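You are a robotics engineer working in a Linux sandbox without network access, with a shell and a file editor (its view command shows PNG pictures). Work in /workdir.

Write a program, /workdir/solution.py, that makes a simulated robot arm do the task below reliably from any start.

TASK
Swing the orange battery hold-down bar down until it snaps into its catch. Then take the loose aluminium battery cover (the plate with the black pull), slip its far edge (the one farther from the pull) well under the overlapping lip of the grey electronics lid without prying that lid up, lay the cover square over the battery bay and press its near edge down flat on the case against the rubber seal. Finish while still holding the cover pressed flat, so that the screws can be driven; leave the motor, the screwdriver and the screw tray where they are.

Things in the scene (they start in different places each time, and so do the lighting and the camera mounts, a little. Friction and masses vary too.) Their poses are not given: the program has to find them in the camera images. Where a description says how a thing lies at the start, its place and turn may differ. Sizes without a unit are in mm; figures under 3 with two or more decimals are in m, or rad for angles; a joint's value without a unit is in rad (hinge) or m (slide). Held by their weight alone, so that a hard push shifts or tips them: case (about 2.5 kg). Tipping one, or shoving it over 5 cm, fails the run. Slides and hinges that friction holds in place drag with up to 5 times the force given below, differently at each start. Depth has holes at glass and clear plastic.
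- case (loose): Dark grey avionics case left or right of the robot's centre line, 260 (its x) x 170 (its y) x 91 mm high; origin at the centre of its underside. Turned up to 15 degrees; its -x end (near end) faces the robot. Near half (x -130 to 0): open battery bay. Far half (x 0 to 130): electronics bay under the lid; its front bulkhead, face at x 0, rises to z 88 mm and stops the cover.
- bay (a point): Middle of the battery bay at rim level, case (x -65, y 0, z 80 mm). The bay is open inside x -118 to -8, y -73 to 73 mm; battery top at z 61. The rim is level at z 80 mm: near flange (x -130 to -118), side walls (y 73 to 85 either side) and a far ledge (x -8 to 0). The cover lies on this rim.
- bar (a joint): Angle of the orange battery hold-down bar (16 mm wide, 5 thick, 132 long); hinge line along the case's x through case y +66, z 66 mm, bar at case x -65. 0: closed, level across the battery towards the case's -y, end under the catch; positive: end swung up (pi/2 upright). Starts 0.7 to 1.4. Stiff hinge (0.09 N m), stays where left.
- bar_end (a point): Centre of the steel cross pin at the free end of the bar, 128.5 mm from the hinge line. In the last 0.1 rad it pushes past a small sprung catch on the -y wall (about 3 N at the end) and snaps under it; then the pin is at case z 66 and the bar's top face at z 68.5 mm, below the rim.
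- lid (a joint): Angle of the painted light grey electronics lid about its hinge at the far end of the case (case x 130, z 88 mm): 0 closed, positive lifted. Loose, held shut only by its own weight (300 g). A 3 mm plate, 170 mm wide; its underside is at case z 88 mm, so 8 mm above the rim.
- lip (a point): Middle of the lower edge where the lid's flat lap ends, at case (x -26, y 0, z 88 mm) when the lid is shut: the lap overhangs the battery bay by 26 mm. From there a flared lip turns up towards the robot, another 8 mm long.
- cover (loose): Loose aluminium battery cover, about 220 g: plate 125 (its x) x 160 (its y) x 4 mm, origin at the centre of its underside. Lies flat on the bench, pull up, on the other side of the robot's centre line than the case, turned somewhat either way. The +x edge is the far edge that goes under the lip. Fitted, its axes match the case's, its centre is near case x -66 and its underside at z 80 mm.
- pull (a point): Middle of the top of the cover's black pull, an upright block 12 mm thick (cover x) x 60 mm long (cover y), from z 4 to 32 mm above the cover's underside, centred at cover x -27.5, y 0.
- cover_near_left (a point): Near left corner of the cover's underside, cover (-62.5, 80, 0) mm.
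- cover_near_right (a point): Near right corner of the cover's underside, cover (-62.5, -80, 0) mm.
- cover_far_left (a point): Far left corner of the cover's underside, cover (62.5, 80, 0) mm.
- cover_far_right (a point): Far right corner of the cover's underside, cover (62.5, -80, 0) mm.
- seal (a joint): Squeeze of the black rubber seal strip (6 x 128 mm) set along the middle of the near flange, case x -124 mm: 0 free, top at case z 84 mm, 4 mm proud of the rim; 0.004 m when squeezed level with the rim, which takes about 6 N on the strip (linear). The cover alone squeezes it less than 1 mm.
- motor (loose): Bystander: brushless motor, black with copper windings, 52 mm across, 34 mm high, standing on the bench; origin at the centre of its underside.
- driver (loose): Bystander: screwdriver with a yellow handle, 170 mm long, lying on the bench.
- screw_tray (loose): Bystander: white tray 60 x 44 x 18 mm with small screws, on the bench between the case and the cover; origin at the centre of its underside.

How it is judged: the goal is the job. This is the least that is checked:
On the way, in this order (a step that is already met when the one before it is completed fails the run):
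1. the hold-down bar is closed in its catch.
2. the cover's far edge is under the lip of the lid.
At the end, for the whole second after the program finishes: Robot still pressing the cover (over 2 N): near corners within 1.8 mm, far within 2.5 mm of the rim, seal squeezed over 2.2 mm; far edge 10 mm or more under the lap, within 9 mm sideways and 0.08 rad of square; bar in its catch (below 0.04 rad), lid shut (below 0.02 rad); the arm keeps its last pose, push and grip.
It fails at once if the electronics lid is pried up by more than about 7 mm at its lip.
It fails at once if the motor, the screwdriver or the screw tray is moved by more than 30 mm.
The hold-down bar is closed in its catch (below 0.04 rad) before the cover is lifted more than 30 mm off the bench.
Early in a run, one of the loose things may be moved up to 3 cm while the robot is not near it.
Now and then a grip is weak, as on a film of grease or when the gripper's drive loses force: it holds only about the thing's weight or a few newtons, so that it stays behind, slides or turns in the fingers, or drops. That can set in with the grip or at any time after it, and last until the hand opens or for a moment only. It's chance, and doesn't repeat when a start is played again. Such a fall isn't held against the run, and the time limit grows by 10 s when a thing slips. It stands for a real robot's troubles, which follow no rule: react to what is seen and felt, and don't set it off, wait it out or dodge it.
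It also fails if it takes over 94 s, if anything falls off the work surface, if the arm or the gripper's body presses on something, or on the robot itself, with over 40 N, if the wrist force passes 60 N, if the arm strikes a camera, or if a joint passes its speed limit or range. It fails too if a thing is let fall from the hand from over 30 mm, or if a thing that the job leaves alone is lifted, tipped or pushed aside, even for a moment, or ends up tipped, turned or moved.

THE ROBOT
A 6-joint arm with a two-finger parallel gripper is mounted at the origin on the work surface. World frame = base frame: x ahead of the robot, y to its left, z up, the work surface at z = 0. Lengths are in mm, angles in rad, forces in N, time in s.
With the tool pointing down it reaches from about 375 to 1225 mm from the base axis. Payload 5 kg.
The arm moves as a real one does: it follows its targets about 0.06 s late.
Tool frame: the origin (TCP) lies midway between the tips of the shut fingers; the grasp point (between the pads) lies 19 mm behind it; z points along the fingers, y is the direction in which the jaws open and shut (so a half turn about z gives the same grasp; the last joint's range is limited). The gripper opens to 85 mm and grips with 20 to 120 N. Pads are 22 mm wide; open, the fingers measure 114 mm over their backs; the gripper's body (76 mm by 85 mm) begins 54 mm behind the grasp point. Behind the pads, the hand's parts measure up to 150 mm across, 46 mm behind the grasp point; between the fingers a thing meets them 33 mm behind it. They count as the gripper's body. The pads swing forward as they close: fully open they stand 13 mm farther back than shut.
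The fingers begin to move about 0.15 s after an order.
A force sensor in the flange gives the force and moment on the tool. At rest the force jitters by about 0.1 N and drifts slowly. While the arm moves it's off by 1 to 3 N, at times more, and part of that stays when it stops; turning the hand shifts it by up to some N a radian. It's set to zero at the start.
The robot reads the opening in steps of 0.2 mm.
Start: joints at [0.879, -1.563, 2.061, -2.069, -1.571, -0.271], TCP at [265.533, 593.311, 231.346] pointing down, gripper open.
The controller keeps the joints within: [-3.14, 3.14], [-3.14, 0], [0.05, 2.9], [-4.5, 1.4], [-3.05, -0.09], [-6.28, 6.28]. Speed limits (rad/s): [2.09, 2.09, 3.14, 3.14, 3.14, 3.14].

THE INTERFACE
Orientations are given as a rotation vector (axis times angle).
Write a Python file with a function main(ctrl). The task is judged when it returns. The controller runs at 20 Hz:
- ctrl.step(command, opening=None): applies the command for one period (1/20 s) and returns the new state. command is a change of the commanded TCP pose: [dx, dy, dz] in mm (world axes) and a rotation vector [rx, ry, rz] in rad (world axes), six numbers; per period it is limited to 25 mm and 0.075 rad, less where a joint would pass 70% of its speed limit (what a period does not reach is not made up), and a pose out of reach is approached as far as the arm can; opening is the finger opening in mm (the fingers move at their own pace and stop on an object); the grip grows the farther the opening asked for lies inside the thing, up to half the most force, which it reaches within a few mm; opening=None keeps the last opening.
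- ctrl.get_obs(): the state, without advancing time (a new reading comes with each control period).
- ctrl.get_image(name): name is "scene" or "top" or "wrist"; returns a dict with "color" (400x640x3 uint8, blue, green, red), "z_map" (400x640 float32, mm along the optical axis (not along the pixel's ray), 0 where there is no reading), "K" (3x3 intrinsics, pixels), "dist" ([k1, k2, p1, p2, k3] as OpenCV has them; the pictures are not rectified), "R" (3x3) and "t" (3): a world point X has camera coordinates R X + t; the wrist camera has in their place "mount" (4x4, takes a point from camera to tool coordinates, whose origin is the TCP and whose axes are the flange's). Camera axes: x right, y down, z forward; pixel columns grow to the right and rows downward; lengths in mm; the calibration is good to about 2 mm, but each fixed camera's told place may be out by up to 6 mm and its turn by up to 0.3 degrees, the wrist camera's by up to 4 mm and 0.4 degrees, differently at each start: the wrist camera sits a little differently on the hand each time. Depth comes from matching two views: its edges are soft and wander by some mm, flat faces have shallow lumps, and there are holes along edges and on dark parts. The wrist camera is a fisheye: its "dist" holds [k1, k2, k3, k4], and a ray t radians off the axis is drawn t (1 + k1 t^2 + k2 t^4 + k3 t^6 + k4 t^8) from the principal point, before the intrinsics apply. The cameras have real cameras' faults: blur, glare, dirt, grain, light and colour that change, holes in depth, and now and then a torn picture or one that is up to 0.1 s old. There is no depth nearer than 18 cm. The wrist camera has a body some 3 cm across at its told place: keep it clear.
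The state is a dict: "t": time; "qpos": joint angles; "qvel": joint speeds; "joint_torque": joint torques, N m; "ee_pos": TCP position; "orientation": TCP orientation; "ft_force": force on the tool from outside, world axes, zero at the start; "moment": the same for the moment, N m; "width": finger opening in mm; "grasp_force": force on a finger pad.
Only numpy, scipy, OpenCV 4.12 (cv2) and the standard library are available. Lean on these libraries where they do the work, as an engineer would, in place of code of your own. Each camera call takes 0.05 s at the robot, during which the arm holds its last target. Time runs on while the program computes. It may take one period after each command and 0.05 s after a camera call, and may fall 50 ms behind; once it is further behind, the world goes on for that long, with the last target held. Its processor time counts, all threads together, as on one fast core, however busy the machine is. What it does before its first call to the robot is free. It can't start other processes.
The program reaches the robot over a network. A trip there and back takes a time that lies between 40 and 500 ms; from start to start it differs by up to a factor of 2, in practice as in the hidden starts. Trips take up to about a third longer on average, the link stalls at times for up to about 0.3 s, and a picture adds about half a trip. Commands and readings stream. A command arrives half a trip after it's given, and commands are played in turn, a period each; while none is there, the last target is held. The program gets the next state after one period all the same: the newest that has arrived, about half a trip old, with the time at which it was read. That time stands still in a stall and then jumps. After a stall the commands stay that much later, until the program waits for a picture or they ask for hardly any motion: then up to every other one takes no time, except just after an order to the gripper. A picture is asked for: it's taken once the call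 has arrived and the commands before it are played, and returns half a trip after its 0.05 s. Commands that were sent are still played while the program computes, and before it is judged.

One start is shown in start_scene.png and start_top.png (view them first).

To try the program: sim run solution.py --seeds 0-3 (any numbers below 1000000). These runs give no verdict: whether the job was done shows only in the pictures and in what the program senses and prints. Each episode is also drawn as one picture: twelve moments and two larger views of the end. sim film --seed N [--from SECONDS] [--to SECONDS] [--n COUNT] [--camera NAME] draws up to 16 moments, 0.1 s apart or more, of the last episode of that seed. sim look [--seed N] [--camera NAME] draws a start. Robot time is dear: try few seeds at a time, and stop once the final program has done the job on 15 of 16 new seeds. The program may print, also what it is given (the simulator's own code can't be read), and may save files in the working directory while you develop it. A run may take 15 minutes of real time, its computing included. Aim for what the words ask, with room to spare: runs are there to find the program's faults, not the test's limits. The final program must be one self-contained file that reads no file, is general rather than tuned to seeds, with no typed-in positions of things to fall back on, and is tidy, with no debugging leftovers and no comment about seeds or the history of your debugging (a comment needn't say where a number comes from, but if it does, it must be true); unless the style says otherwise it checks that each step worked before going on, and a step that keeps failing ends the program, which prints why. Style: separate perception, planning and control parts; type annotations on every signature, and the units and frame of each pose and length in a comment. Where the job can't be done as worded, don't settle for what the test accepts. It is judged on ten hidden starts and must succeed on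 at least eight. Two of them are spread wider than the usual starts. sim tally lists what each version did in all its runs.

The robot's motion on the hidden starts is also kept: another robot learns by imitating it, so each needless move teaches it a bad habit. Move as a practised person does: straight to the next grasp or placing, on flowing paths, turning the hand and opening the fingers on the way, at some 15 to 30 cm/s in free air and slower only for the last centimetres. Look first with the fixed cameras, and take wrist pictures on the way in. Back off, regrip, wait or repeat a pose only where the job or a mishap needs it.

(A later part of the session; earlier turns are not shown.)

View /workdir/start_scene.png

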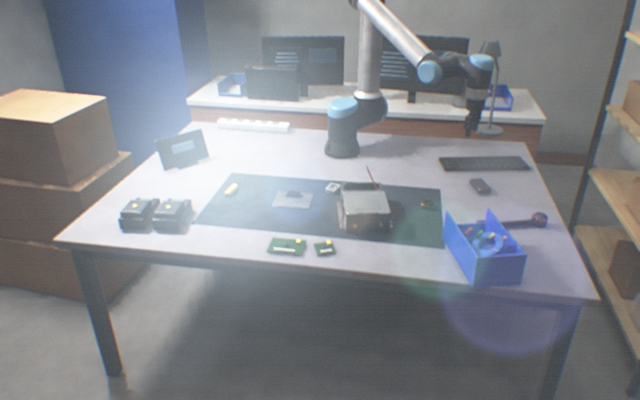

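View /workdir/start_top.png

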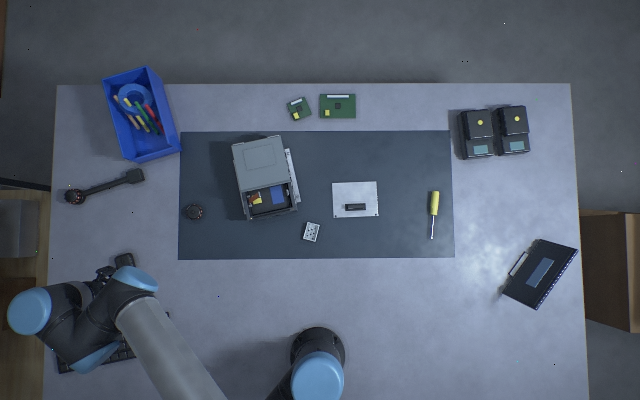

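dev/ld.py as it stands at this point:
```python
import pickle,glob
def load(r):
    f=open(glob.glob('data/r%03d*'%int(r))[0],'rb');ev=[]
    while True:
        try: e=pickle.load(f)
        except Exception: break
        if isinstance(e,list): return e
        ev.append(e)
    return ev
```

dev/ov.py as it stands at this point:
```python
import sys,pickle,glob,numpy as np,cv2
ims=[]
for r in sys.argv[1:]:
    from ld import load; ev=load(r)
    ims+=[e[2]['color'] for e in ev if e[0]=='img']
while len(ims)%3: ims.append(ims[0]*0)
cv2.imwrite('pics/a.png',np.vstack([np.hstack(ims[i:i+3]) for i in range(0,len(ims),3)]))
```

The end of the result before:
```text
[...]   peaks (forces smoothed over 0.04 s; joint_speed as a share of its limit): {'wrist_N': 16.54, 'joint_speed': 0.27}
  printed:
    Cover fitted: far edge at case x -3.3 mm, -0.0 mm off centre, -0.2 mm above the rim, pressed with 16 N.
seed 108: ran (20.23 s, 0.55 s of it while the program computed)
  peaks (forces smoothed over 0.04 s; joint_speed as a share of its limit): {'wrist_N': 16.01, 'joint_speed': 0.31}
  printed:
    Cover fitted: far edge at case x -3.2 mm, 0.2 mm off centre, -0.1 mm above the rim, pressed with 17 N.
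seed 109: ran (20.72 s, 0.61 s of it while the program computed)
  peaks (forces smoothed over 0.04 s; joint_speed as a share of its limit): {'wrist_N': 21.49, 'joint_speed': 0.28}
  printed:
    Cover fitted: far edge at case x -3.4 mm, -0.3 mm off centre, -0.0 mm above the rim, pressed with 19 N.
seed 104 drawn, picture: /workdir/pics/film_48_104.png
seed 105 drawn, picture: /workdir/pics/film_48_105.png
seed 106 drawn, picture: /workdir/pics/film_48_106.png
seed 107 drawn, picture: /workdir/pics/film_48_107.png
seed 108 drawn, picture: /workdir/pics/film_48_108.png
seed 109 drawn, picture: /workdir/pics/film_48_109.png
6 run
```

```bash
cd /workdir && sim run solution.py --seeds 110-115
```

```text
seed 110: ran (19.9 s, 0.63 s of it while the program computed)
  peaks (forces smoothed over 0.04 s; joint_speed as a share of its limit): {'wrist_N': 18.49, 'joint_speed': 0.3}
  printed:
    Cover fitted: far edge at case x -3.3 mm, -0.1 mm off centre, -0.1 mm above the rim, pressed with 15 N.
seed 111: ran (19.39 s, 0.64 s of it while the program computed)
  peaks (forces smoothed over 0.04 s; joint_speed as a share of its limit): {'wrist_N': 14.01, 'joint_speed': 0.31}
  printed:
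    Cover fitted: far edge at case x -3.2 mm, 0.0 mm off centre, -0.2 mm above the rim, pressed with 14 N.
seed 112: ran (18.8 s, 0.59 s of it while the program computed)
  peaks (forces smoothed over 0.04 s; joint_speed as a share of its limit): {'wrist_N': 13.68, 'joint_speed': 0.31}
  printed:
    Cover fitted: far edge at case x -3.2 mm, 0.2 mm off centre, -0.1 mm above the rim, pressed with 14 N.
seed 113: ran (19.09 s, 0.72 s of it while the program computed)
  peaks (forces smoothed over 0.04 s; joint_speed as a share of its limit): {'wrist_N': 15.99, 'joint_speed': 0.28}
  printed:
    Cover fitted: far edge at case x -3.2 mm, -0.1 mm off centre, -0.1 mm above the rim, pressed with 13 N.
seed 114: ran (19.84 s, 0.69 s of it while the program computed)
  peaks (forces smoothed over 0.04 s; joint_speed as a share of its limit): {'wrist_N': 19.81, 'joint_speed': 0.26}
  printed:
    Cover fitted: far edge at case x -3.3 mm, -0.3 mm off centre, -0.0 mm above the rim, pressed with 14 N.
seed 115: ran (22.49 s, 0.62 s of it while the program computed)
  peaks (forces smoothed over 0.04 s; joint_speed as a share of its limit): {'wrist_N': 16.01, 'joint_speed': 0.33}
  printed:
    Cover fitted: far edge at case x -3.4 mm, -0.2 mm off centre, -0.1 mm above the rim, pressed with 13 N.
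seed 110 drawn, picture: /workdir/pics/film_54_110.png
seed 111 drawn, picture: /workdir/pics/film_54_111.png
seed 112 drawn, picture: /workdir/pics/film_54_112.png
seed 113 drawn, picture: /workdir/pics/film_54_113.png
seed 114 drawn, picture: /workdir/pics/film_54_114.png
seed 115 drawn, picture: /workdir/pics/film_54_115.png
6 run
```

```bash
cd /workdir && python3 - <<'E'
import cv2, glob, numpy as np
tiles=[]
for s in range(100,116):
    im=cv2.imread(glob.glob(f'pics/film_*_{s}.png')[0])
    t=im[675+130:675+330, 220:560].copy()
    t=cv2.resize(t,None,fx=1.15,fy=1.15,interpolation=cv2.INTER_CUBIC)
    cv2.putText(t,str(s),(4,16),0,0.55,(0,255,255),2)
    tiles.append(t)
cv2.imwrite('pics/a.png',np.vstack([np.hstack(tiles[i:i+4]) for i in range(0,16,4)]))
E
sim tally | tail -4; sim film --seed 109 --from 4 --to 9 --n 12 --camera wrist
```

View /workdir/pics/a.png

```text
version 20, dev/reach.py: 1 runs, on seeds 10; peak wrist force 4 N, highest fall 0 mm, largest shift of a thing to be left alone 0 mm
version 21, dev/fa.py: 2 runs, on seeds 12,17; peak wrist force 36 N, highest fall 6 mm, largest shift of a thing to be left alone 32 mm
version 22, dev/fa.py: 1 runs, on seeds 17; peak wrist force 16 N, highest fall 0 mm, largest shift of a thing to be left alone 0 mm
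version 23, solution.py as it stands: 16 runs, on seeds 100-115; peak wrist force 22 N, highest fall 0 mm, largest shift of a thing to be left alone 4 mm
picture: /workdir/pics/part_5_109.png
```

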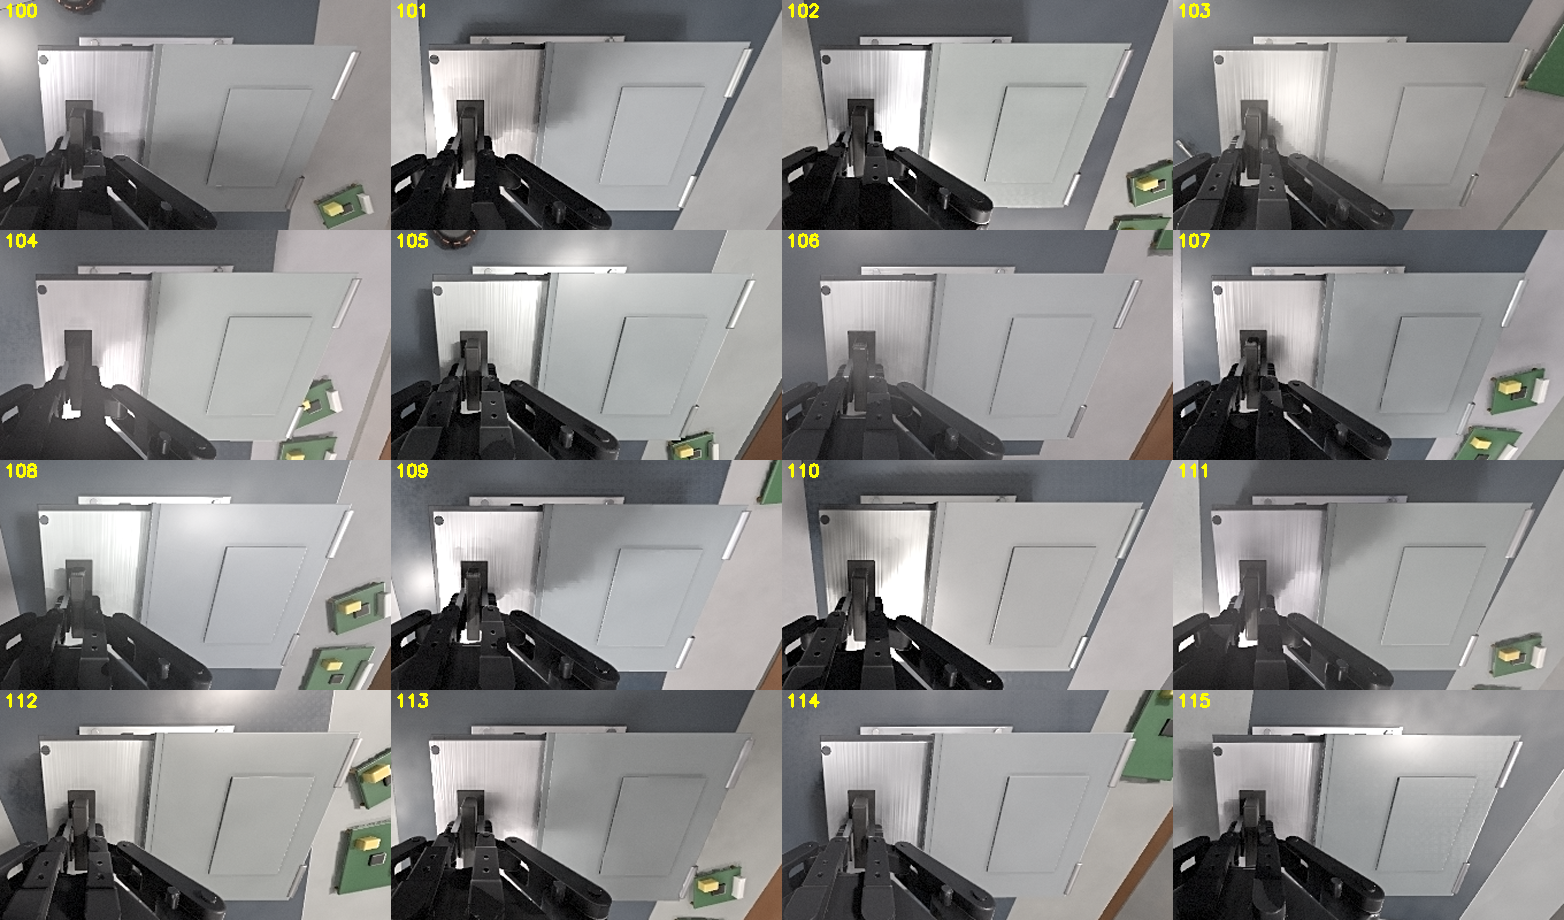

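```bash
cd /workdir && sim --help; sim tally --help; sim film --help
```

View /workdir/pics/part_5_109.png

```text
usage: sim [-h] {run,look,film,tally} ...

positional arguments:
  {run,look,film,tally}

options:
  -h, --help            show this help message and exit
usage: sim tally [-h] [program]

positional arguments:
  program

options:
  -h, --help  show this help message and exit
usage: sim film [-h] [--seed SEED] [--from START] [--to STOP] [--n N]
                [--camera CAMERA]

options:
  -h, --help       show this help message and exit
  --seed SEED
  --from START
  --to STOP
  --n N
  --camera CAMERA
```

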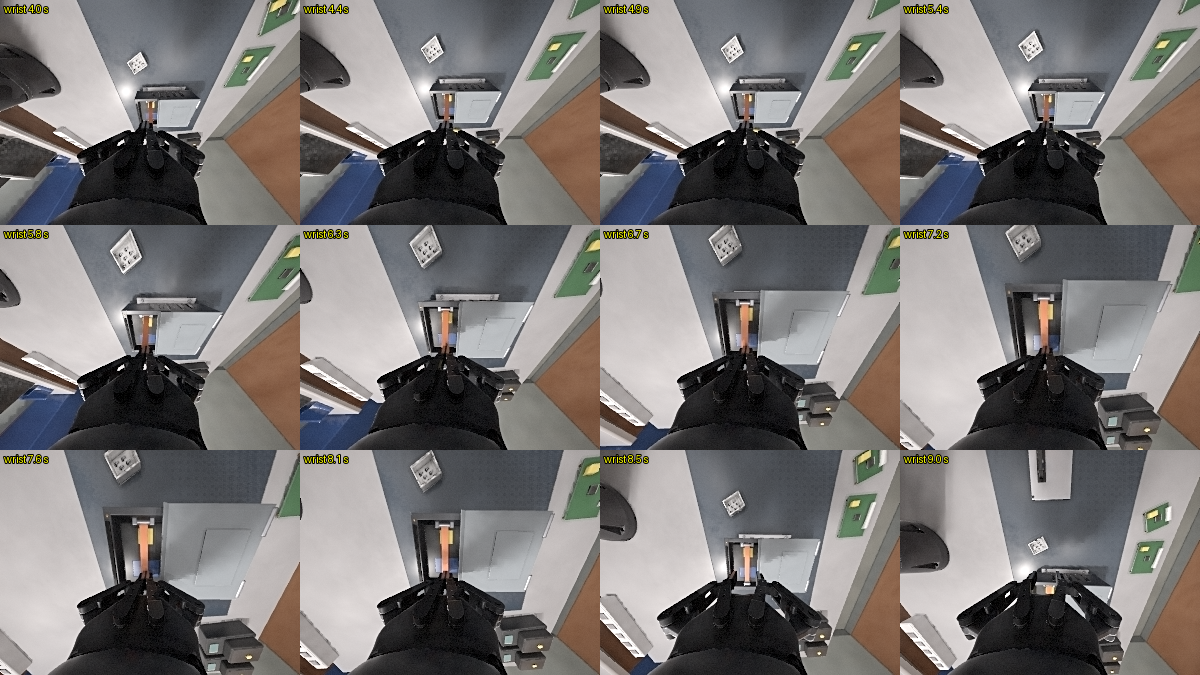

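```bash
cd /workdir && sim film --seed 109 --from 0 --to 20.7 --n 2 --camera top; sim film --seed 109 --from 0 --to 0 --n 1 --camera top; python3 -c "
import cv2,glob
for f in sorted(glob.glob('pics/part_*_109.png')): print(f, cv2.imread(f).shape)"
```

```text
picture: /workdir/pics/part_6_109.png
picture: /workdir/pics/part_7_109.png
pics/part_5_109.png (675, 1200, 3)
pics/part_6_109.png (450, 1200, 3)
pics/part_7_109.png (450, 1200, 3)
```

```bash
cd /workdir && for s in $(seq 100 115); do sim film --seed $s --from 0 --to 18.7 --n 2 --camera top; done; python3 - <<'E'
import cv2, glob, numpy as np, os
tiles=[]
for s in range(100,116):
    f=max(glob.glob(f'/workdir/pics/part_*_{s}.png'),key=os.path.getmtime)
    im=cv2.imread(f)
    a,b=[cv2.cvtColor(im[:,i*600:(i+1)*600],cv2.COLOR_BGR2GRAY).astype(np.float32) for i in (0,1)]
    b*=np.median(a)/np.median(b)
    t=np.dstack([b,b,a]).clip(0,255).astype(np.uint8)[110:330,100:490].copy()
    cv2.putText(t,str(s),(4,16),0,0.55,(0,255,255),2)
    tiles.append(t)
cv2.imwrite('/workdir/pics/a.png',np.vstack([np.hstack(tiles[i:i+4]) for i in range(0,16,4)]))
E
```

View /workdir/pics/a.png

```text
picture: /workdir/pics/part_8_100.png
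picture: /workdir/pics/part_9_101.png
picture: /workdir/pics/part_10_102.png
picture: /workdir/pics/part_11_103.png
picture: /workdir/pics/part_12_104.png
picture: /workdir/pics/part_13_105.png
picture: /workdir/pics/part_14_106.png
picture: /workdir/pics/part_15_107.png
picture: /workdir/pics/part_16_108.png
picture: /workdir/pics/part_17_109.png
picture: /workdir/pics/part_18_110.png
picture: /workdir/pics/part_19_111.png
picture: /workdir/pics/part_20_112.png
picture: /workdir/pics/part_21_113.png
picture: /workdir/pics/part_22_114.png
picture: /workdir/pics/part_23_115.png
```

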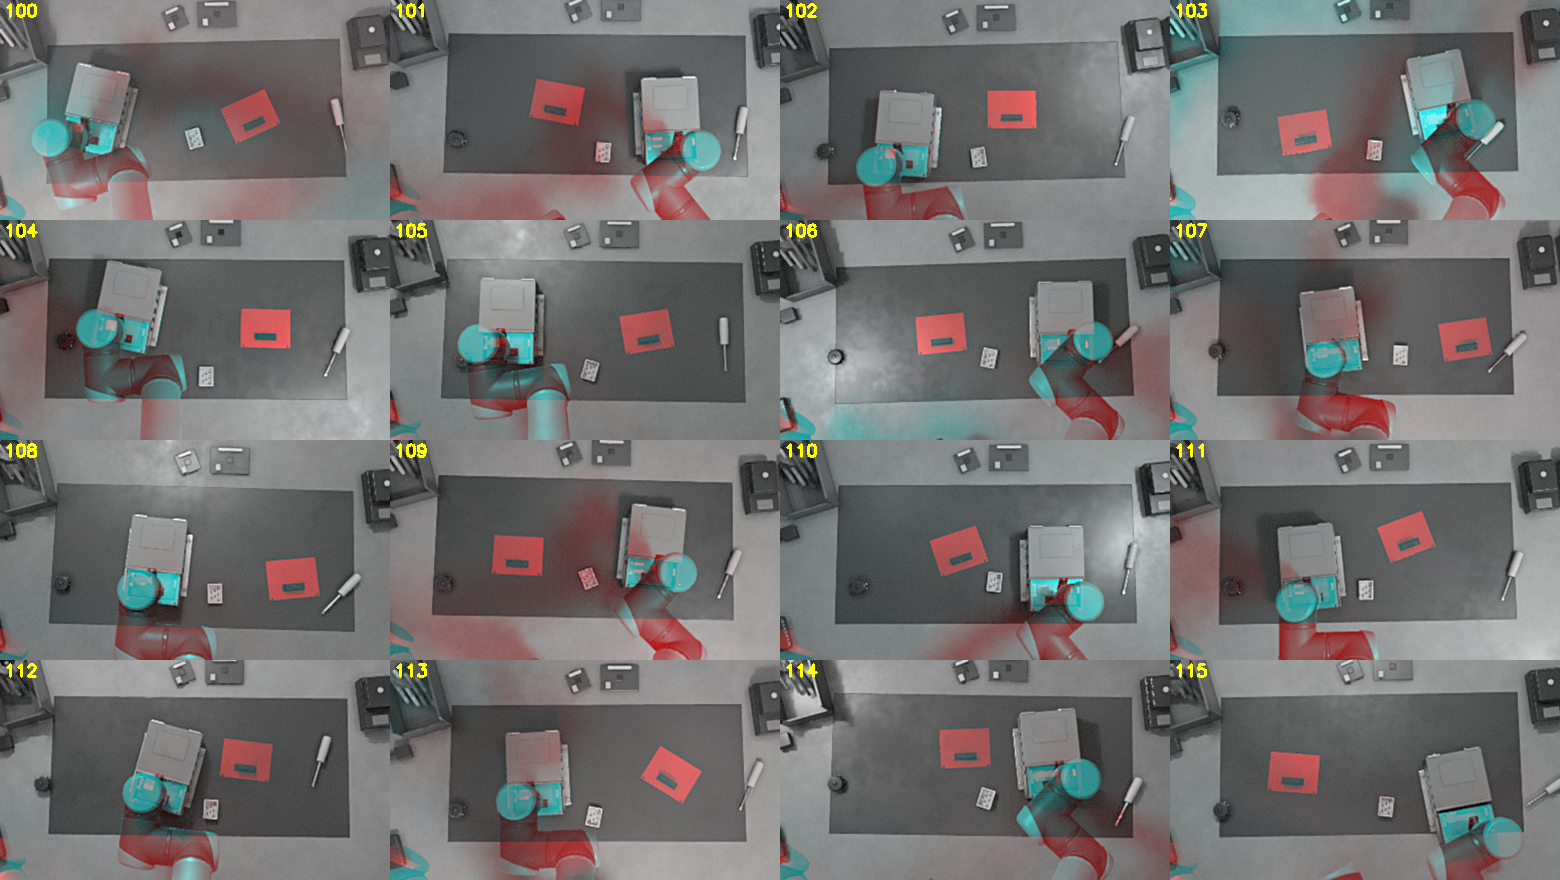

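```bash
cd /workdir && cat > dev/shift.py <<'E'
import cv2, glob, numpy as np, os
# montage coordinates: case lid, tray, driver, motor
P={100:[(100,88),(194,138),(338,115),None],101:[(670,100),(603,152),(740,128),(457,138)],102:[(905,113),(979,157),(1126,135),(826,151)],103:[(1435,78),(1374,150),(1492,133),(1231,117)],
104:[(130,288),(206,376),(340,345),(66,340)],105:[(507,302),(590,371),(725,338),None],106:[(1065,305),(989,357),(1128,335),(836,356)],107:[(1327,312),(1400,355),(1512,347),(1217,351)],
108:[(158,540),(215,593),(346,588),(62,583)],109:[(657,528),(588,578),(732,568),(443,583)],110:[(1056,550),(994,582),(1130,560),(858,585)],111:[(1305,548),(1365,590),(1514,570),(1232,586)],
112:[(170,745),(210,809),(323,755),(43,784)],113:[(533,755),(594,816),(753,778),(457,809)],114:[(1049,735),(986,798),(1131,793),(837,784)],115:[(1455,773),(1386,806),(1545,790),(1221,810)]}
for s,ps in P.items():
    f=max(glob.glob(f'/workdir/pics/part_*_{s}.png'),key=os.path.getmtime)
    im=cv2.imread(f)
    a,b=[np.log(cv2.cvtColor(im[:,i*600:(i+1)*600],cv2.COLOR_BGR2GRAY).astype(np.float32)+20) for i in (0,1)]
    a,b=[x-cv2.GaussianBlur(x,(0,0),4) for x in (a,b)]
    k=s-100; out=[]
    for n,p,r in zip(('case','tray','driver','motor'),ps,(32,15,20,13)):
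        if p is None: out.append(f'{n} -'); continue
        x=p[0]-390*(k%4)+100; y=p[1]-220*(k//4)+110
        A=a[y-r:y+r,x-r:x+r];B=b[y-r:y+r,x-r:x+r]
        try:
            c,w=cv2.findTransformECC(A,B,np.eye(2,3,dtype=np.float32),cv2.MOTION_EUCLIDEAN,(3,100,1e-5),None,3)
            d=w@[r,r,1]-[r,r]
            out.append(f'{n} {3.2*d[0]:5.1f},{3.2*d[1]:5.1f} rot {np.arctan2(w[1,0],w[0,0]):6.3f} ({c:.2f})')
        except cv2.error: out.append(f'{n} ?')
    print(s,' | '.join(out))
E
python3 dev/shift.py
```

```text
100 case   0.4, -1.0 rot  0.007 (0.77) | tray  -0.0,  0.2 rot  0.002 (0.97) | driver   0.2, -0.2 rot  0.004 (0.99) | motor -
101 case   0.3, -0.6 rot -0.006 (0.88) | tray   0.0,  0.3 rot  0.013 (0.95) | driver   0.2, -0.6 rot -0.001 (0.99) | motor  -0.0,  0.1 rot -0.004 (1.00)
102 case   1.6, -2.2 rot -0.012 (0.85) | tray   0.1, -0.0 rot  0.003 (1.00) | driver   0.0, -0.0 rot  0.001 (1.00) | motor  -0.0,  0.0 rot -0.003 (1.00)
103 case  -0.7, -2.0 rot -0.012 (0.62) | tray   0.7, -0.4 rot  0.001 (0.96) | driver   1.2,  0.5 rot  0.006 (0.76) | motor   0.0, -0.1 rot  0.007 (0.99)
104 case   1.3, -1.0 rot -0.004 (0.73) | tray   0.1, -0.1 rot  0.000 (1.00) | driver   0.1, -0.1 rot  0.001 (1.00) | motor   6.0, -0.3 rot -0.316 (0.48)
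105 case   0.4, -8.7 rot  0.023 (0.73) | tray  -0.1, -0.3 rot  0.006 (0.99) | driver   0.0,  0.0 rot  0.002 (1.00) | motor -
106 case  -0.0, -1.6 rot  0.001 (0.62) | tray  -0.1, -0.0 rot -0.002 (1.00) | driver   1.3, -0.7 rot  0.009 (0.86) | motor   0.0, -0.1 rot -0.010 (1.00)
107 case  -0.1, -0.3 rot  0.002 (0.75) | tray   0.0,  0.1 rot -0.001 (1.00) | driver  -0.0,  0.2 rot -0.005 (0.96) | motor   0.0,  0.4 rot  0.006 (0.98)
108 case   0.2, -1.2 rot  0.006 (0.59) | tray   0.0,  0.0 rot -0.001 (0.99) | driver  -0.0,  0.0 rot -0.000 (1.00) | motor  -0.1, -0.1 rot -0.001 (0.97)
109 case   0.6, -0.6 rot -0.001 (0.72) | tray   0.2,  0.2 rot  0.015 (0.93) | driver   0.1, -0.1 rot -0.001 (1.00) | motor  -0.7,  0.5 rot  0.009 (0.88)
110 case  -0.5, -8.5 rot -0.020 (0.63) | tray  -0.0, -0.1 rot  0.004 (1.00) | driver   0.0, -0.2 rot  0.003 (1.00) | motor   0.0,  0.0 rot -0.002 (0.99)
111 case  -0.3, -1.1 rot  0.004 (0.77) | tray  -0.0,  0.3 rot -0.001 (1.00) | driver  -0.0, -0.0 rot -0.003 (1.00) | motor  -1.4,  0.5 rot -0.002 (0.76)
112 case   0.1, -0.3 rot  0.004 (0.60) | tray   0.1, -0.4 rot  0.001 (0.99) | driver   0.0, -0.1 rot  0.000 (1.00) | motor   0.1, -0.5 rot -0.006 (0.97)
113 case  -0.4, -1.5 rot  0.003 (0.64) | tray  -0.0, -0.1 rot -0.002 (0.99) | driver  -0.0, -0.0 rot  0.000 (1.00) | motor   0.1,  0.0 rot -0.001 (0.99)
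114 case  -0.0, -2.9 rot -0.011 (0.60) | tray   0.0, -0.1 rot -0.001 (1.00) | driver   0.1, -0.1 rot -0.002 (1.00) | motor   0.1, -0.3 rot -0.011 (1.00)
115 case  -0.2, -1.0 rot -0.011 (0.97) | tray  -0.1,  0.2 rot -0.000 (0.99) | driver   0.1, -0.1 rot -0.001 (1.00) | motor  -0.0, -0.6 rot  0.002 (0.97)
```

```bash
cd /workdir && cat >> dev/shift.py <<'E'
print()
tiles=[]
for s,ps in P.items():
    f=max(glob.glob(f'/workdir/pics/part_*_{s}.png'),key=os.path.getmtime)
    im=cv2.imread(f)
    g=[np.log(cv2.cvtColor(im[:,i*600:(i+1)*600],cv2.COLOR_BGR2GRAY).astype(np.float32)+20) for i in (0,1)]
    a,b=[x-cv2.GaussianBlur(x,(0,0),4) for x in g]
    k=s-100;p=ps[0]
    x=p[0]-390*(k%4)+100; y=p[1]-220*(k//4)+110
    A,B=[v[y-36:y+12,x-42:x+42] for v in (a,b)]
    c,w=cv2.findTransformECC(A,B,np.eye(2,3,dtype=np.float32),cv2.MOTION_EUCLIDEAN,(3,100,1e-5),None,3)
    d=w@[42,36,1]-[42,36]
    print(s,f'{3*d[0]:5.1f},{3*d[1]:5.1f} rot {np.arctan2(w[1,0],w[0,0]):6.3f} ({c:.2f})')
    t=np.dstack([b,b,a])[y-40:y+40,x-50:x+50]
    t=cv2.resize((128+250*t).clip(0,255).astype(np.uint8),None,fx=3.5,fy=3.5,interpolation=cv2.INTER_CUBIC)
    cv2.putText(t,str(s),(4,16),0,0.55,(0,255,255),2);tiles.append(t)
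cv2.imwrite('/workdir/pics/a.png',np.vstack([np.hstack(tiles[i:i+4]) for i in range(0,16,4)]))
E
python3 dev/shift.py | tail -16
```

View /workdir/pics/a.png

```text
100  -0.0, -0.0 rot -0.002 (0.99)
101   0.1, -0.0 rot -0.001 (1.00)
102   1.2, -0.4 rot -0.012 (0.98)
103  -0.2, -0.0 rot -0.001 (0.98)
104   0.9, -0.0 rot -0.005 (0.99)
105  -0.0,  0.0 rot  0.000 (1.00)
106  -0.0, -0.0 rot -0.000 (1.00)
107   0.2, -0.1 rot  0.001 (0.99)
108  -0.1,  0.0 rot  0.001 (1.00)
109   0.3, -0.1 rot -0.000 (0.98)
110   0.0, -0.0 rot  0.001 (1.00)
111  -0.0, -0.0 rot  0.000 (1.00)
112   0.0,  0.1 rot  0.001 (1.00)
113  -0.2, -0.2 rot -0.000 (0.98)
114   0.0,  0.0 rot  0.000 (1.00)
115   0.0, -0.1 rot -0.001 (1.00)
```

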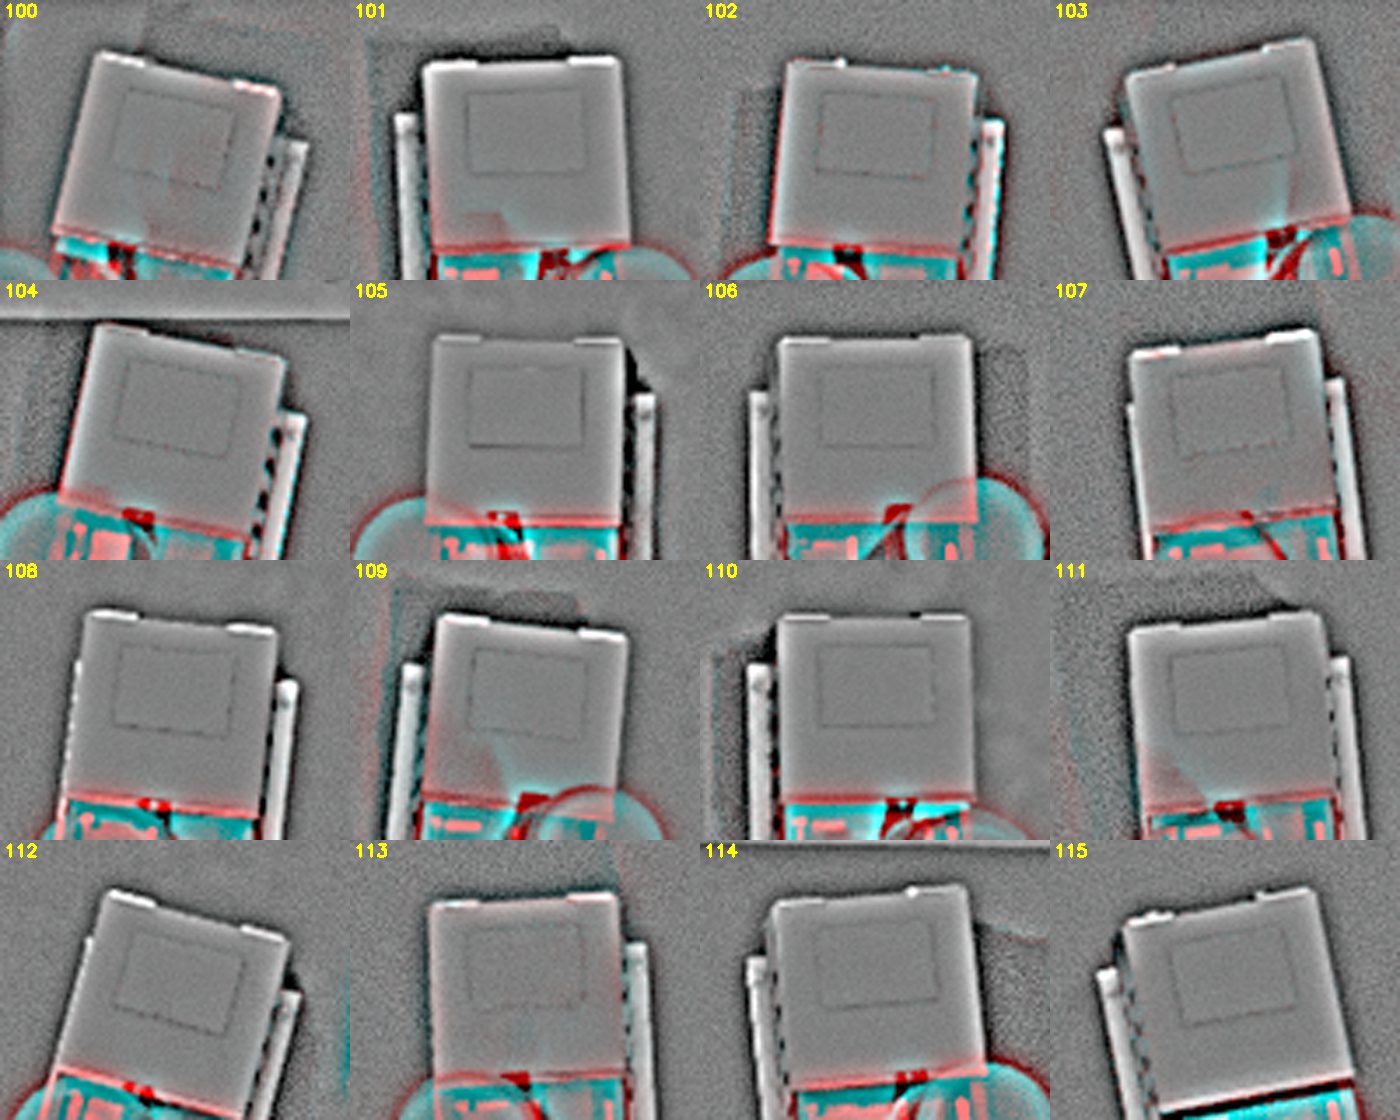

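```bash
cd /workdir && cat > dev/when.py <<'E'
import cv2, numpy as np, subprocess
for s,(x,y) in {102:(905-780+100,113+110),104:(130+100,288-220+110)}.items():
  for t in (3,4,5,6,7,9,14,18):
    f=subprocess.run(f'sim film --seed {s} --from 0 --to {t} --n 2 --camera top',shell=True,capture_output=True,text=True).stdout.split()[-1]
    im=cv2.imread(f)
    g=[np.log(cv2.cvtColor(im[:,i*600:(i+1)*600],cv2.COLOR_BGR2GRAY).astype(np.float32)+20) for i in (0,1)]
    A,B=[(v-cv2.GaussianBlur(v,(0,0),4))[y-36:y+12,x-42:x+42] for v in g]
    c,w=cv2.findTransformECC(A,B,np.eye(2,3,dtype=np.float32),cv2.MOTION_EUCLIDEAN,(3,100,1e-5),None,3)
    d=w@[42,36,1]-[42,36]
    print(s,t,f'{3*d[0]:5.1f},{3*d[1]:5.1f} rot {np.arctan2(w[1,0],w[0,0]):6.3f} ({c:.2f})')
E
python3 dev/when.py; sim film --seed 102 --from 3.5 --to 8 --n 12 --camera wrist
```

```text
102 3   0.0,  0.0 rot -0.000 (1.00)
102 4   0.0,  0.0 rot -0.000 (1.00)
102 5   0.9, -0.3 rot -0.009 (0.99)
102 6   1.2, -0.4 rot -0.012 (0.98)
102 7   1.2, -0.4 rot -0.012 (0.98)
102 9   1.2, -0.4 rot -0.012 (0.98)
102 14   1.2, -0.4 rot -0.012 (0.98)
102 18   1.2, -0.4 rot -0.012 (0.98)
104 3   0.0, -0.0 rot  0.000 (1.00)
104 4   0.0, -0.0 rot  0.000 (0.99)
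104 5   0.2, -0.1 rot  0.001 (0.98)
104 6   1.0, -0.0 rot -0.006 (0.99)
104 7   1.0, -0.1 rot -0.006 (0.99)
104 9   1.0, -0.0 rot -0.005 (0.99)
104 14   1.0, -0.0 rot -0.006 (0.99)
104 18   0.9, -0.0 rot -0.005 (0.99)
picture: /workdir/pics/part_40_102.png
```

View /workdir/pics/part_40_102.png

```bash
cd /workdir && sim film --seed 102 --from 4.4 --to 5.5 --n 4 --camera top; sim film --seed 102 --from 4.4 --to 5.5 --n 4 --camera scene
```

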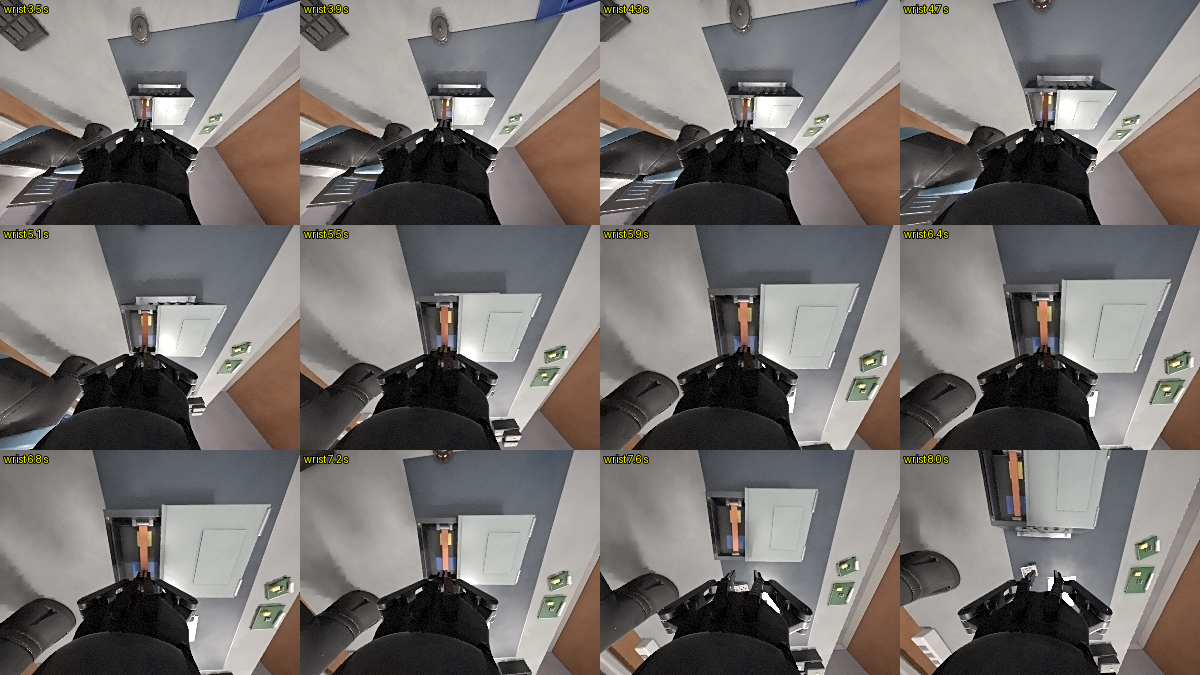

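```text
picture: /workdir/pics/part_41_102.png
picture: /workdir/pics/part_42_102.png
```

```bash
cd /workdir && cat dev/rec.py; cat dev/chk.py | head -40; ls data | tail -20
```

```text

_main=main
def _wrap(name):
    f=globals()[name]
    def g(*a,**k):
        r=f(*a,**k)
        if isinstance(r,Match):
            extra=''
            if name in('locate_held_cover','locate_gripped_cover'):
                e=relative(a[1],r.pose); extra=' d %s %s'%(e[:3,3].round(1),turn_of(e).round(3))
                print(' ',name,'%.2f'%r.score,extra)
            else: print(' ',name,'%.2f'%r.score,r.pose[:3,3].round(1),turn_of(r.pose).round(3))
        else: print(' ',name,r)
        return r
    globals()[name]=g
for _n in 'survey_case survey_cover locate_case measure_bar locate_cover locate_fallen_cover locate_gripped_cover locate_held_cover'.split(): _wrap(_n)
FAULT=None
def main(ctrl):
    import pickle,os,traceback,sys
    np.set_printoptions(suppress=True)
    fn='data/r%03d_%d.pkl'%(len([f for f in os.listdir('data') if f.startswith('r')]),os.getpid()); fh=open(fn,'wb'); print('log',fn)
    def put(e): pickle.dump(e,fh); fh.flush()
    class R:
        def get_obs(s):
            o=ctrl.get_obs(); put(('obs',o)); return o
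        def step(s,c,opening=None):
            if FAULT: opening=FAULT(ctrl,c,opening)
            o=ctrl.step(c,opening); put(('step',np.array(c),opening,o)); return o
        def get_image(s,n):
            im=ctrl.get_image(n); put(('img',n,im,ctrl.get_obs())); return im
    try: _main(R())
    except Exception: traceback.print_exc(file=sys.stdout)
import sys; sys.path.insert(0,'dev'); sys.path.insert(0,'.')
import cv2,numpy as np
from ld import load
ims=[]
plot=np.full((500,1920,3),255,np.uint8)
for n,r in enumerate(map(int,sys.argv[1:])):
    ev=load(r); k=[i for i,e in enumerate(ev) if e[0]=='img']
    im=ev[k[-1]][2]['color'][80:310,210:530]; im=(255*np.clip(im/np.percentile(im,97),0,1)**.6).astype(np.uint8); ims.append(cv2.resize(im,None,fx=1.5,fy=1.5,interpolation=cv2.INTER_CUBIC))
    seg=lambda a,b:[e[3] for e in ev[k[a]:k[b]] if e[0]=='step']
    f=lambda a,b,f0:max(np.linalg.norm(o['ft_force']-f0) for o in seg(a,b))
    t=seg(4,5); f0=ev[k[4]][3]['ft_force']; tuck=[np.linalg.norm(o['ft_force']-f0) for o in t if o['ee_pos'][2]>90.5]
    print(r,'pics',len(k),'bar %.1f approach %.1f carry %.1f tuck %.1f'%(f(1,2,ev[k[1]][3]['ft_force']),f(2,3,ev[k[2]][3]['ft_force']),f(3,4,ev[k[4]][3]['ft_force']),max(tuck)),'min r %.0f'%min(np.hypot(*e[3]['ee_pos'][:2]) for e in ev if e[0]=='step'))
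    if n<2:
        S=[e[3] for e in ev if e[0] in('step','img')]; T=np.array([o['t'] for o in S]); P=np.array([o['ee_pos'] for o in S]); g=np.arange(0,T[-1],.1)
        Pi=np.stack([np.interp(g,T,P[:,i]) for i in range(3)],1); v=np.linalg.norm(np.diff(Pi,axis=0),axis=1)/.1
        cv2.polylines(plot,[np.c_[g[1:]*90,240+250*n-v*.7].astype(np.int32)],False,(0,0,200),2); cv2.polylines(plot,[np.c_[g*90,240+250*n-Pi[:,2]*.7].astype(np.int32)],False,(200,0,0),1)
while len(ims)%4: ims.append(ims[0]*0)
cv2.imwrite('pics/a.png',np.vstack([np.hstack(ims[i:i+4]) for i in range(0,len(ims),4)]+[plot]))
r014_18459.pkl
r015_20557.pkl
r016_20558.pkl
r017_22042.pkl
r018_23002.pkl
r019_23866.pkl
r020_25820.pkl
r021_26733.pkl
r022_27831.pkl
r023_28762.pkl
r024_28764.pkl
r025_28763.pkl
r026_28759.pkl
r027_29871.pkl
r028_29873.pkl
r029_29977.pkl
r030_29981.pkl
r031_4607.pkl
r032_4608.pkl
r033_7359.pkl
```

```bash
cd /workdir && cat > dev/sw.py <<'E'
import sys; sys.path.insert(0,'dev'); sys.path.insert(0,'.')
import numpy as np
from ld import load
np.set_printoptions(suppress=True,linewidth=220,precision=1)
for r in range(12,31):
    ev=load(r); k=[i for i,e in enumerate(ev) if e[0]=='img']
    if len(k)<3: continue
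    f0=ev[k[1]][3]['ft_force']
    S=[e[3] for e in ev[k[1]:k[2]] if e[0]=='step']
    z=np.array([o['ee_pos'][2] for o in S]); n=z.argmin()
    F=np.array([o['ft_force']-f0 for o in S])[:n+1]; z=z[:n+1]
    h=np.hypot(F[:,0],F[:,1]); on=z>80
    print(r,'max horiz %.1f at z %.0f; Fz there %.1f'%(h[on].max(),z[on][h[on].argmax()],F[on][h[on].argmax(),2]), h[on][4:])
E
python3 dev/sw.py
```

```text
12 max horiz 5.4 at z 103; Fz there 2.2 [0.2 0.3 0.2 0.2 0.1 0.5 0.6 0.6 1.  1.4 1.  1.5 1.4 0.9 3.1 1.6 1.8 1.7 0.6 0.7 1.5 1.9 2.5 2.6 4.1 5.  3.3 3.1 4.2 3.9 3.8 5.2 5.1 5.4 3.4 3.7 2.7 2.5 2.  2.5]
13 max horiz 2.6 at z 87; Fz there 1.9 [0.2 0.1 0.  0.2 0.1 0.7 0.6 0.3 1.  0.4 0.6 1.5 1.3 2.  0.4 0.3 0.9 0.4 0.9 2.  0.7 1.3 1.9 1.3 1.7 1.3 1.5 0.9 0.8 0.5 0.8 0.3 0.6 1.2 1.2 1.  2.2 2.6 1.5 0.2 1.7]
14 max horiz 5.6 at z 156; Fz there -0.6 [0.3 0.2 0.3 0.2 0.4 0.8 0.2 0.2 0.7 0.4 3.1 2.2 1.8 0.5 1.1 0.4 0.4 0.5 4.5 4.5 5.6 5.6 4.8 3.7 4.3 5.1 5.1 4.4 4.6 5.5 4.3 5.2 4.  4.6 3.9 4.2 4.7 4.8 2.6 3.  2.6 2.6]
15 max horiz 5.2 at z 104; Fz there 2.1 [0.1 0.2 0.1 0.2 0.2 0.5 0.5 0.4 0.9 1.3 1.  1.4 1.3 1.  3.1 1.6 2.  1.9 0.7 0.9 1.5 1.8 2.5 2.7 3.8 4.8 2.9 3.1 3.9 3.8 3.7 5.2 4.9 5.2 3.3 3.5 2.6 2.4 1.9 2.5 1.5]
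16 max horiz 5.4 at z 125; Fz there 2.5 [0.2 0.2 0.3 0.3 0.8 1.1 0.8 1.  0.3 0.9 0.8 1.3 0.1 0.9 0.1 0.8 0.6 0.5 3.7 3.2 4.8 3.8 3.9 4.8 3.3 1.  5.4 5.  3.9 4.7 2.8 3.1 3.6 3.7 2.3 2.6 2.2 0.8 1.6]
17 max horiz 5.0 at z 103; Fz there 2.5 [0.1 0.  0.2 0.5 0.7 0.9 0.9 2.5 1.1 0.6 1.7 1.5 1.6 1.8 1.6 2.6 0.2 1.3 1.3 0.2 0.9 3.1 3.3 3.3 4.2 3.9 3.1 3.4 3.9 3.9 4.5 3.9 4.5 5.  4.4 3.4 3.4 2.5 2.4 2. ]
18 max horiz 5.6 at z 149; Fz there -1.0 [0.2 0.1 0.5 0.3 0.5 0.6 0.5 0.7 0.8 0.3 3.4 2.  0.6 1.6 0.6 0.9 0.3 1.1 3.3 5.5 5.3 4.4 4.  4.1 5.6 4.7 4.1 5.1 5.  3.9 4.4 4.4 4.3 3.8 4.  4.5 4.4 3.3 2.5 2.6 2.5 3.6]
19 max horiz 4.3 at z 133; Fz there 0.5 [0.  0.1 0.5 1.3 1.2 0.9 1.4 2.1 0.5 0.9 0.2 0.7 0.3 1.  0.7 0.7 0.8 2.2 2.5 3.4 2.9 2.9 3.2 3.3 3.9 3.5 4.3 3.  2.9 2.6 2.6 2.  0.5 3.3 2.  2.4 2.2 1.8 1.4 1.8]
20 max horiz 5.7 at z 140; Fz there 0.6 [0.4 0.4 0.3 0.3 0.4 0.7 0.5 1.6 1.4 1.5 0.7 1.4 0.6 0.5 0.3 2.1 0.6 4.1 4.8 4.9 3.8 4.4 5.1 5.3 4.6 4.6 5.7 4.5 5.4 4.4 4.8 4.3 4.5 5.2 5.5 3.3 4.2 3.1 2.6 3.2 3.6 2.8]
21 max horiz 5.6 at z 118; Fz there 0.3 [0.2 0.4 0.4 0.3 0.4 0.5 1.1 0.9 1.4 1.5 2.1 2.6 2.2 0.3 1.1 2.3 0.9 0.2 1.  0.4 0.2 3.7 4.6 5.2 3.9 5.4 5.5 3.9 5.2 5.3 5.6 4.4 5.  4.7 3.8 4.9 5.1 5.  4.6 4.1 3.6 3.6]
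22 max horiz 4.1 at z 129; Fz there 0.8 [0.1 0.2 0.5 1.1 2.  1.3 1.3 1.4 1.8 0.7 0.8 0.1 0.7 0.4 1.3 0.5 1.7 1.7 2.1 2.8 3.2 3.4 3.3 3.2 3.2 3.9 3.2 4.1 2.4 2.1 3.2 2.3 1.9 0.4 3.7 1.5 2.4 1.8 2.  1.8]
23 max horiz 8.1 at z 129; Fz there 2.0 [0.4 0.3 0.3 0.2 0.1 0.1 0.6 0.7 0.9 1.7 1.4 0.8 2.5 1.5 2.4 1.8 5.7 4.8 5.2 5.7 7.3 6.2 6.1 7.3 7.9 6.8 6.2 7.4 6.3 7.  7.8 8.1 7.3 7.5 7.  6.7 5.8 4.8 4.5 4.1 3.8 4.6 5. ]
24 max horiz 5.4 at z 143; Fz there -0.6 [0.1 0.1 0.1 0.1 0.2 0.2 0.1 0.7 0.6 1.  0.8 0.6 1.2 0.8 1.2 0.3 1.5 0.1 0.9 0.3 3.5 3.2 3.4 4.2 4.3 5.3 5.4 4.6 4.6 4.6 4.5 3.4 3.1 3.8 3.9 5.2 4.5 3.4 2.5 2.9 2.7 1.8 1.9]
25 max horiz 4.0 at z 137; Fz there 2.1 [0.2 0.1 0.2 0.2 0.6 0.8 1.7 0.7 0.8 3.1 1.5 0.8 0.9 0.9 0.7 0.3 1.  0.2 0.6 1.9 1.  1.8 4.  3.7 3.9 3.7 3.7 2.8 3.  3.6 2.1 2.4 3.4 2.9 2.7 3.4 3.3 2.9 2.5]
26 max horiz 3.1 at z 143; Fz there 2.0 [0.2 0.2 0.6 0.9 0.7 1.2 1.3 1.2 0.6 0.1 0.4 1.  1.2 0.1 1.3 0.9 0.6 1.9 2.3 2.3 3.1 2.6 2.7 2.1 1.7 2.4 2.8 2.3 2.5 1.2 0.5 0.7 0.8 1.7 1.8 1.6 0.8 0.5]
27 max horiz 4.5 at z 159; Fz there -0.4 [0.1 0.2 0.2 1.4 1.4 1.2 1.  0.5 0.3 1.6 2.  1.  1.1 0.6 4.  3.1 3.1 3.  1.9 3.6 4.4 4.5 3.6 3.4 4.4 2.6 3.5 4.4 4.4 4.4 2.7 2.8 1.6 2.4 3.  2.1 1.8 1.7 2.  1.1]
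28 max horiz 2.8 at z 147; Fz there 0.8 [0.3 0.3 0.7 0.8 2.  1.9 0.8 0.9 0.3 1.5 2.3 1.5 1.1 1.6 0.2 0.8 1.4 1.7 2.3 2.8 1.8 2.1 1.1 2.4 2.5 1.7 2.4 1.2 1.7 2.7 1.8 1.3 0.9 1.2 2.2 1.3 0.5 1.1 1.2]
29 max horiz 6.2 at z 158; Fz there -0.6 [0.3 0.6 0.5 0.5 0.7 1.2 1.6 0.1 1.6 1.5 1.4 0.9 0.3 0.3 3.  4.6 4.1 5.2 5.9 4.8 5.1 6.2 6.1 4.1 5.8 5.  5.4 5.9 5.2 4.3 5.4 5.4 5.  4.7 4.8 5.1 3.6 4.6 4.3 3.5 4.2]
30 max horiz 3.1 at z 156; Fz there 0.7 [0.1 0.2 0.7 0.4 0.5 0.6 1.7 2.1 1.4 1.  1.1 0.6 0.7 1.2 0.5 2.3 1.8 1.4 0.5 2.7 3.1 2.5 1.  2.2 0.7 0.5 1.1 0.6 2.4 1.2 1.2 1.  2.4 2.7 1.7 1.4 1.3 0.5 1.8]
```

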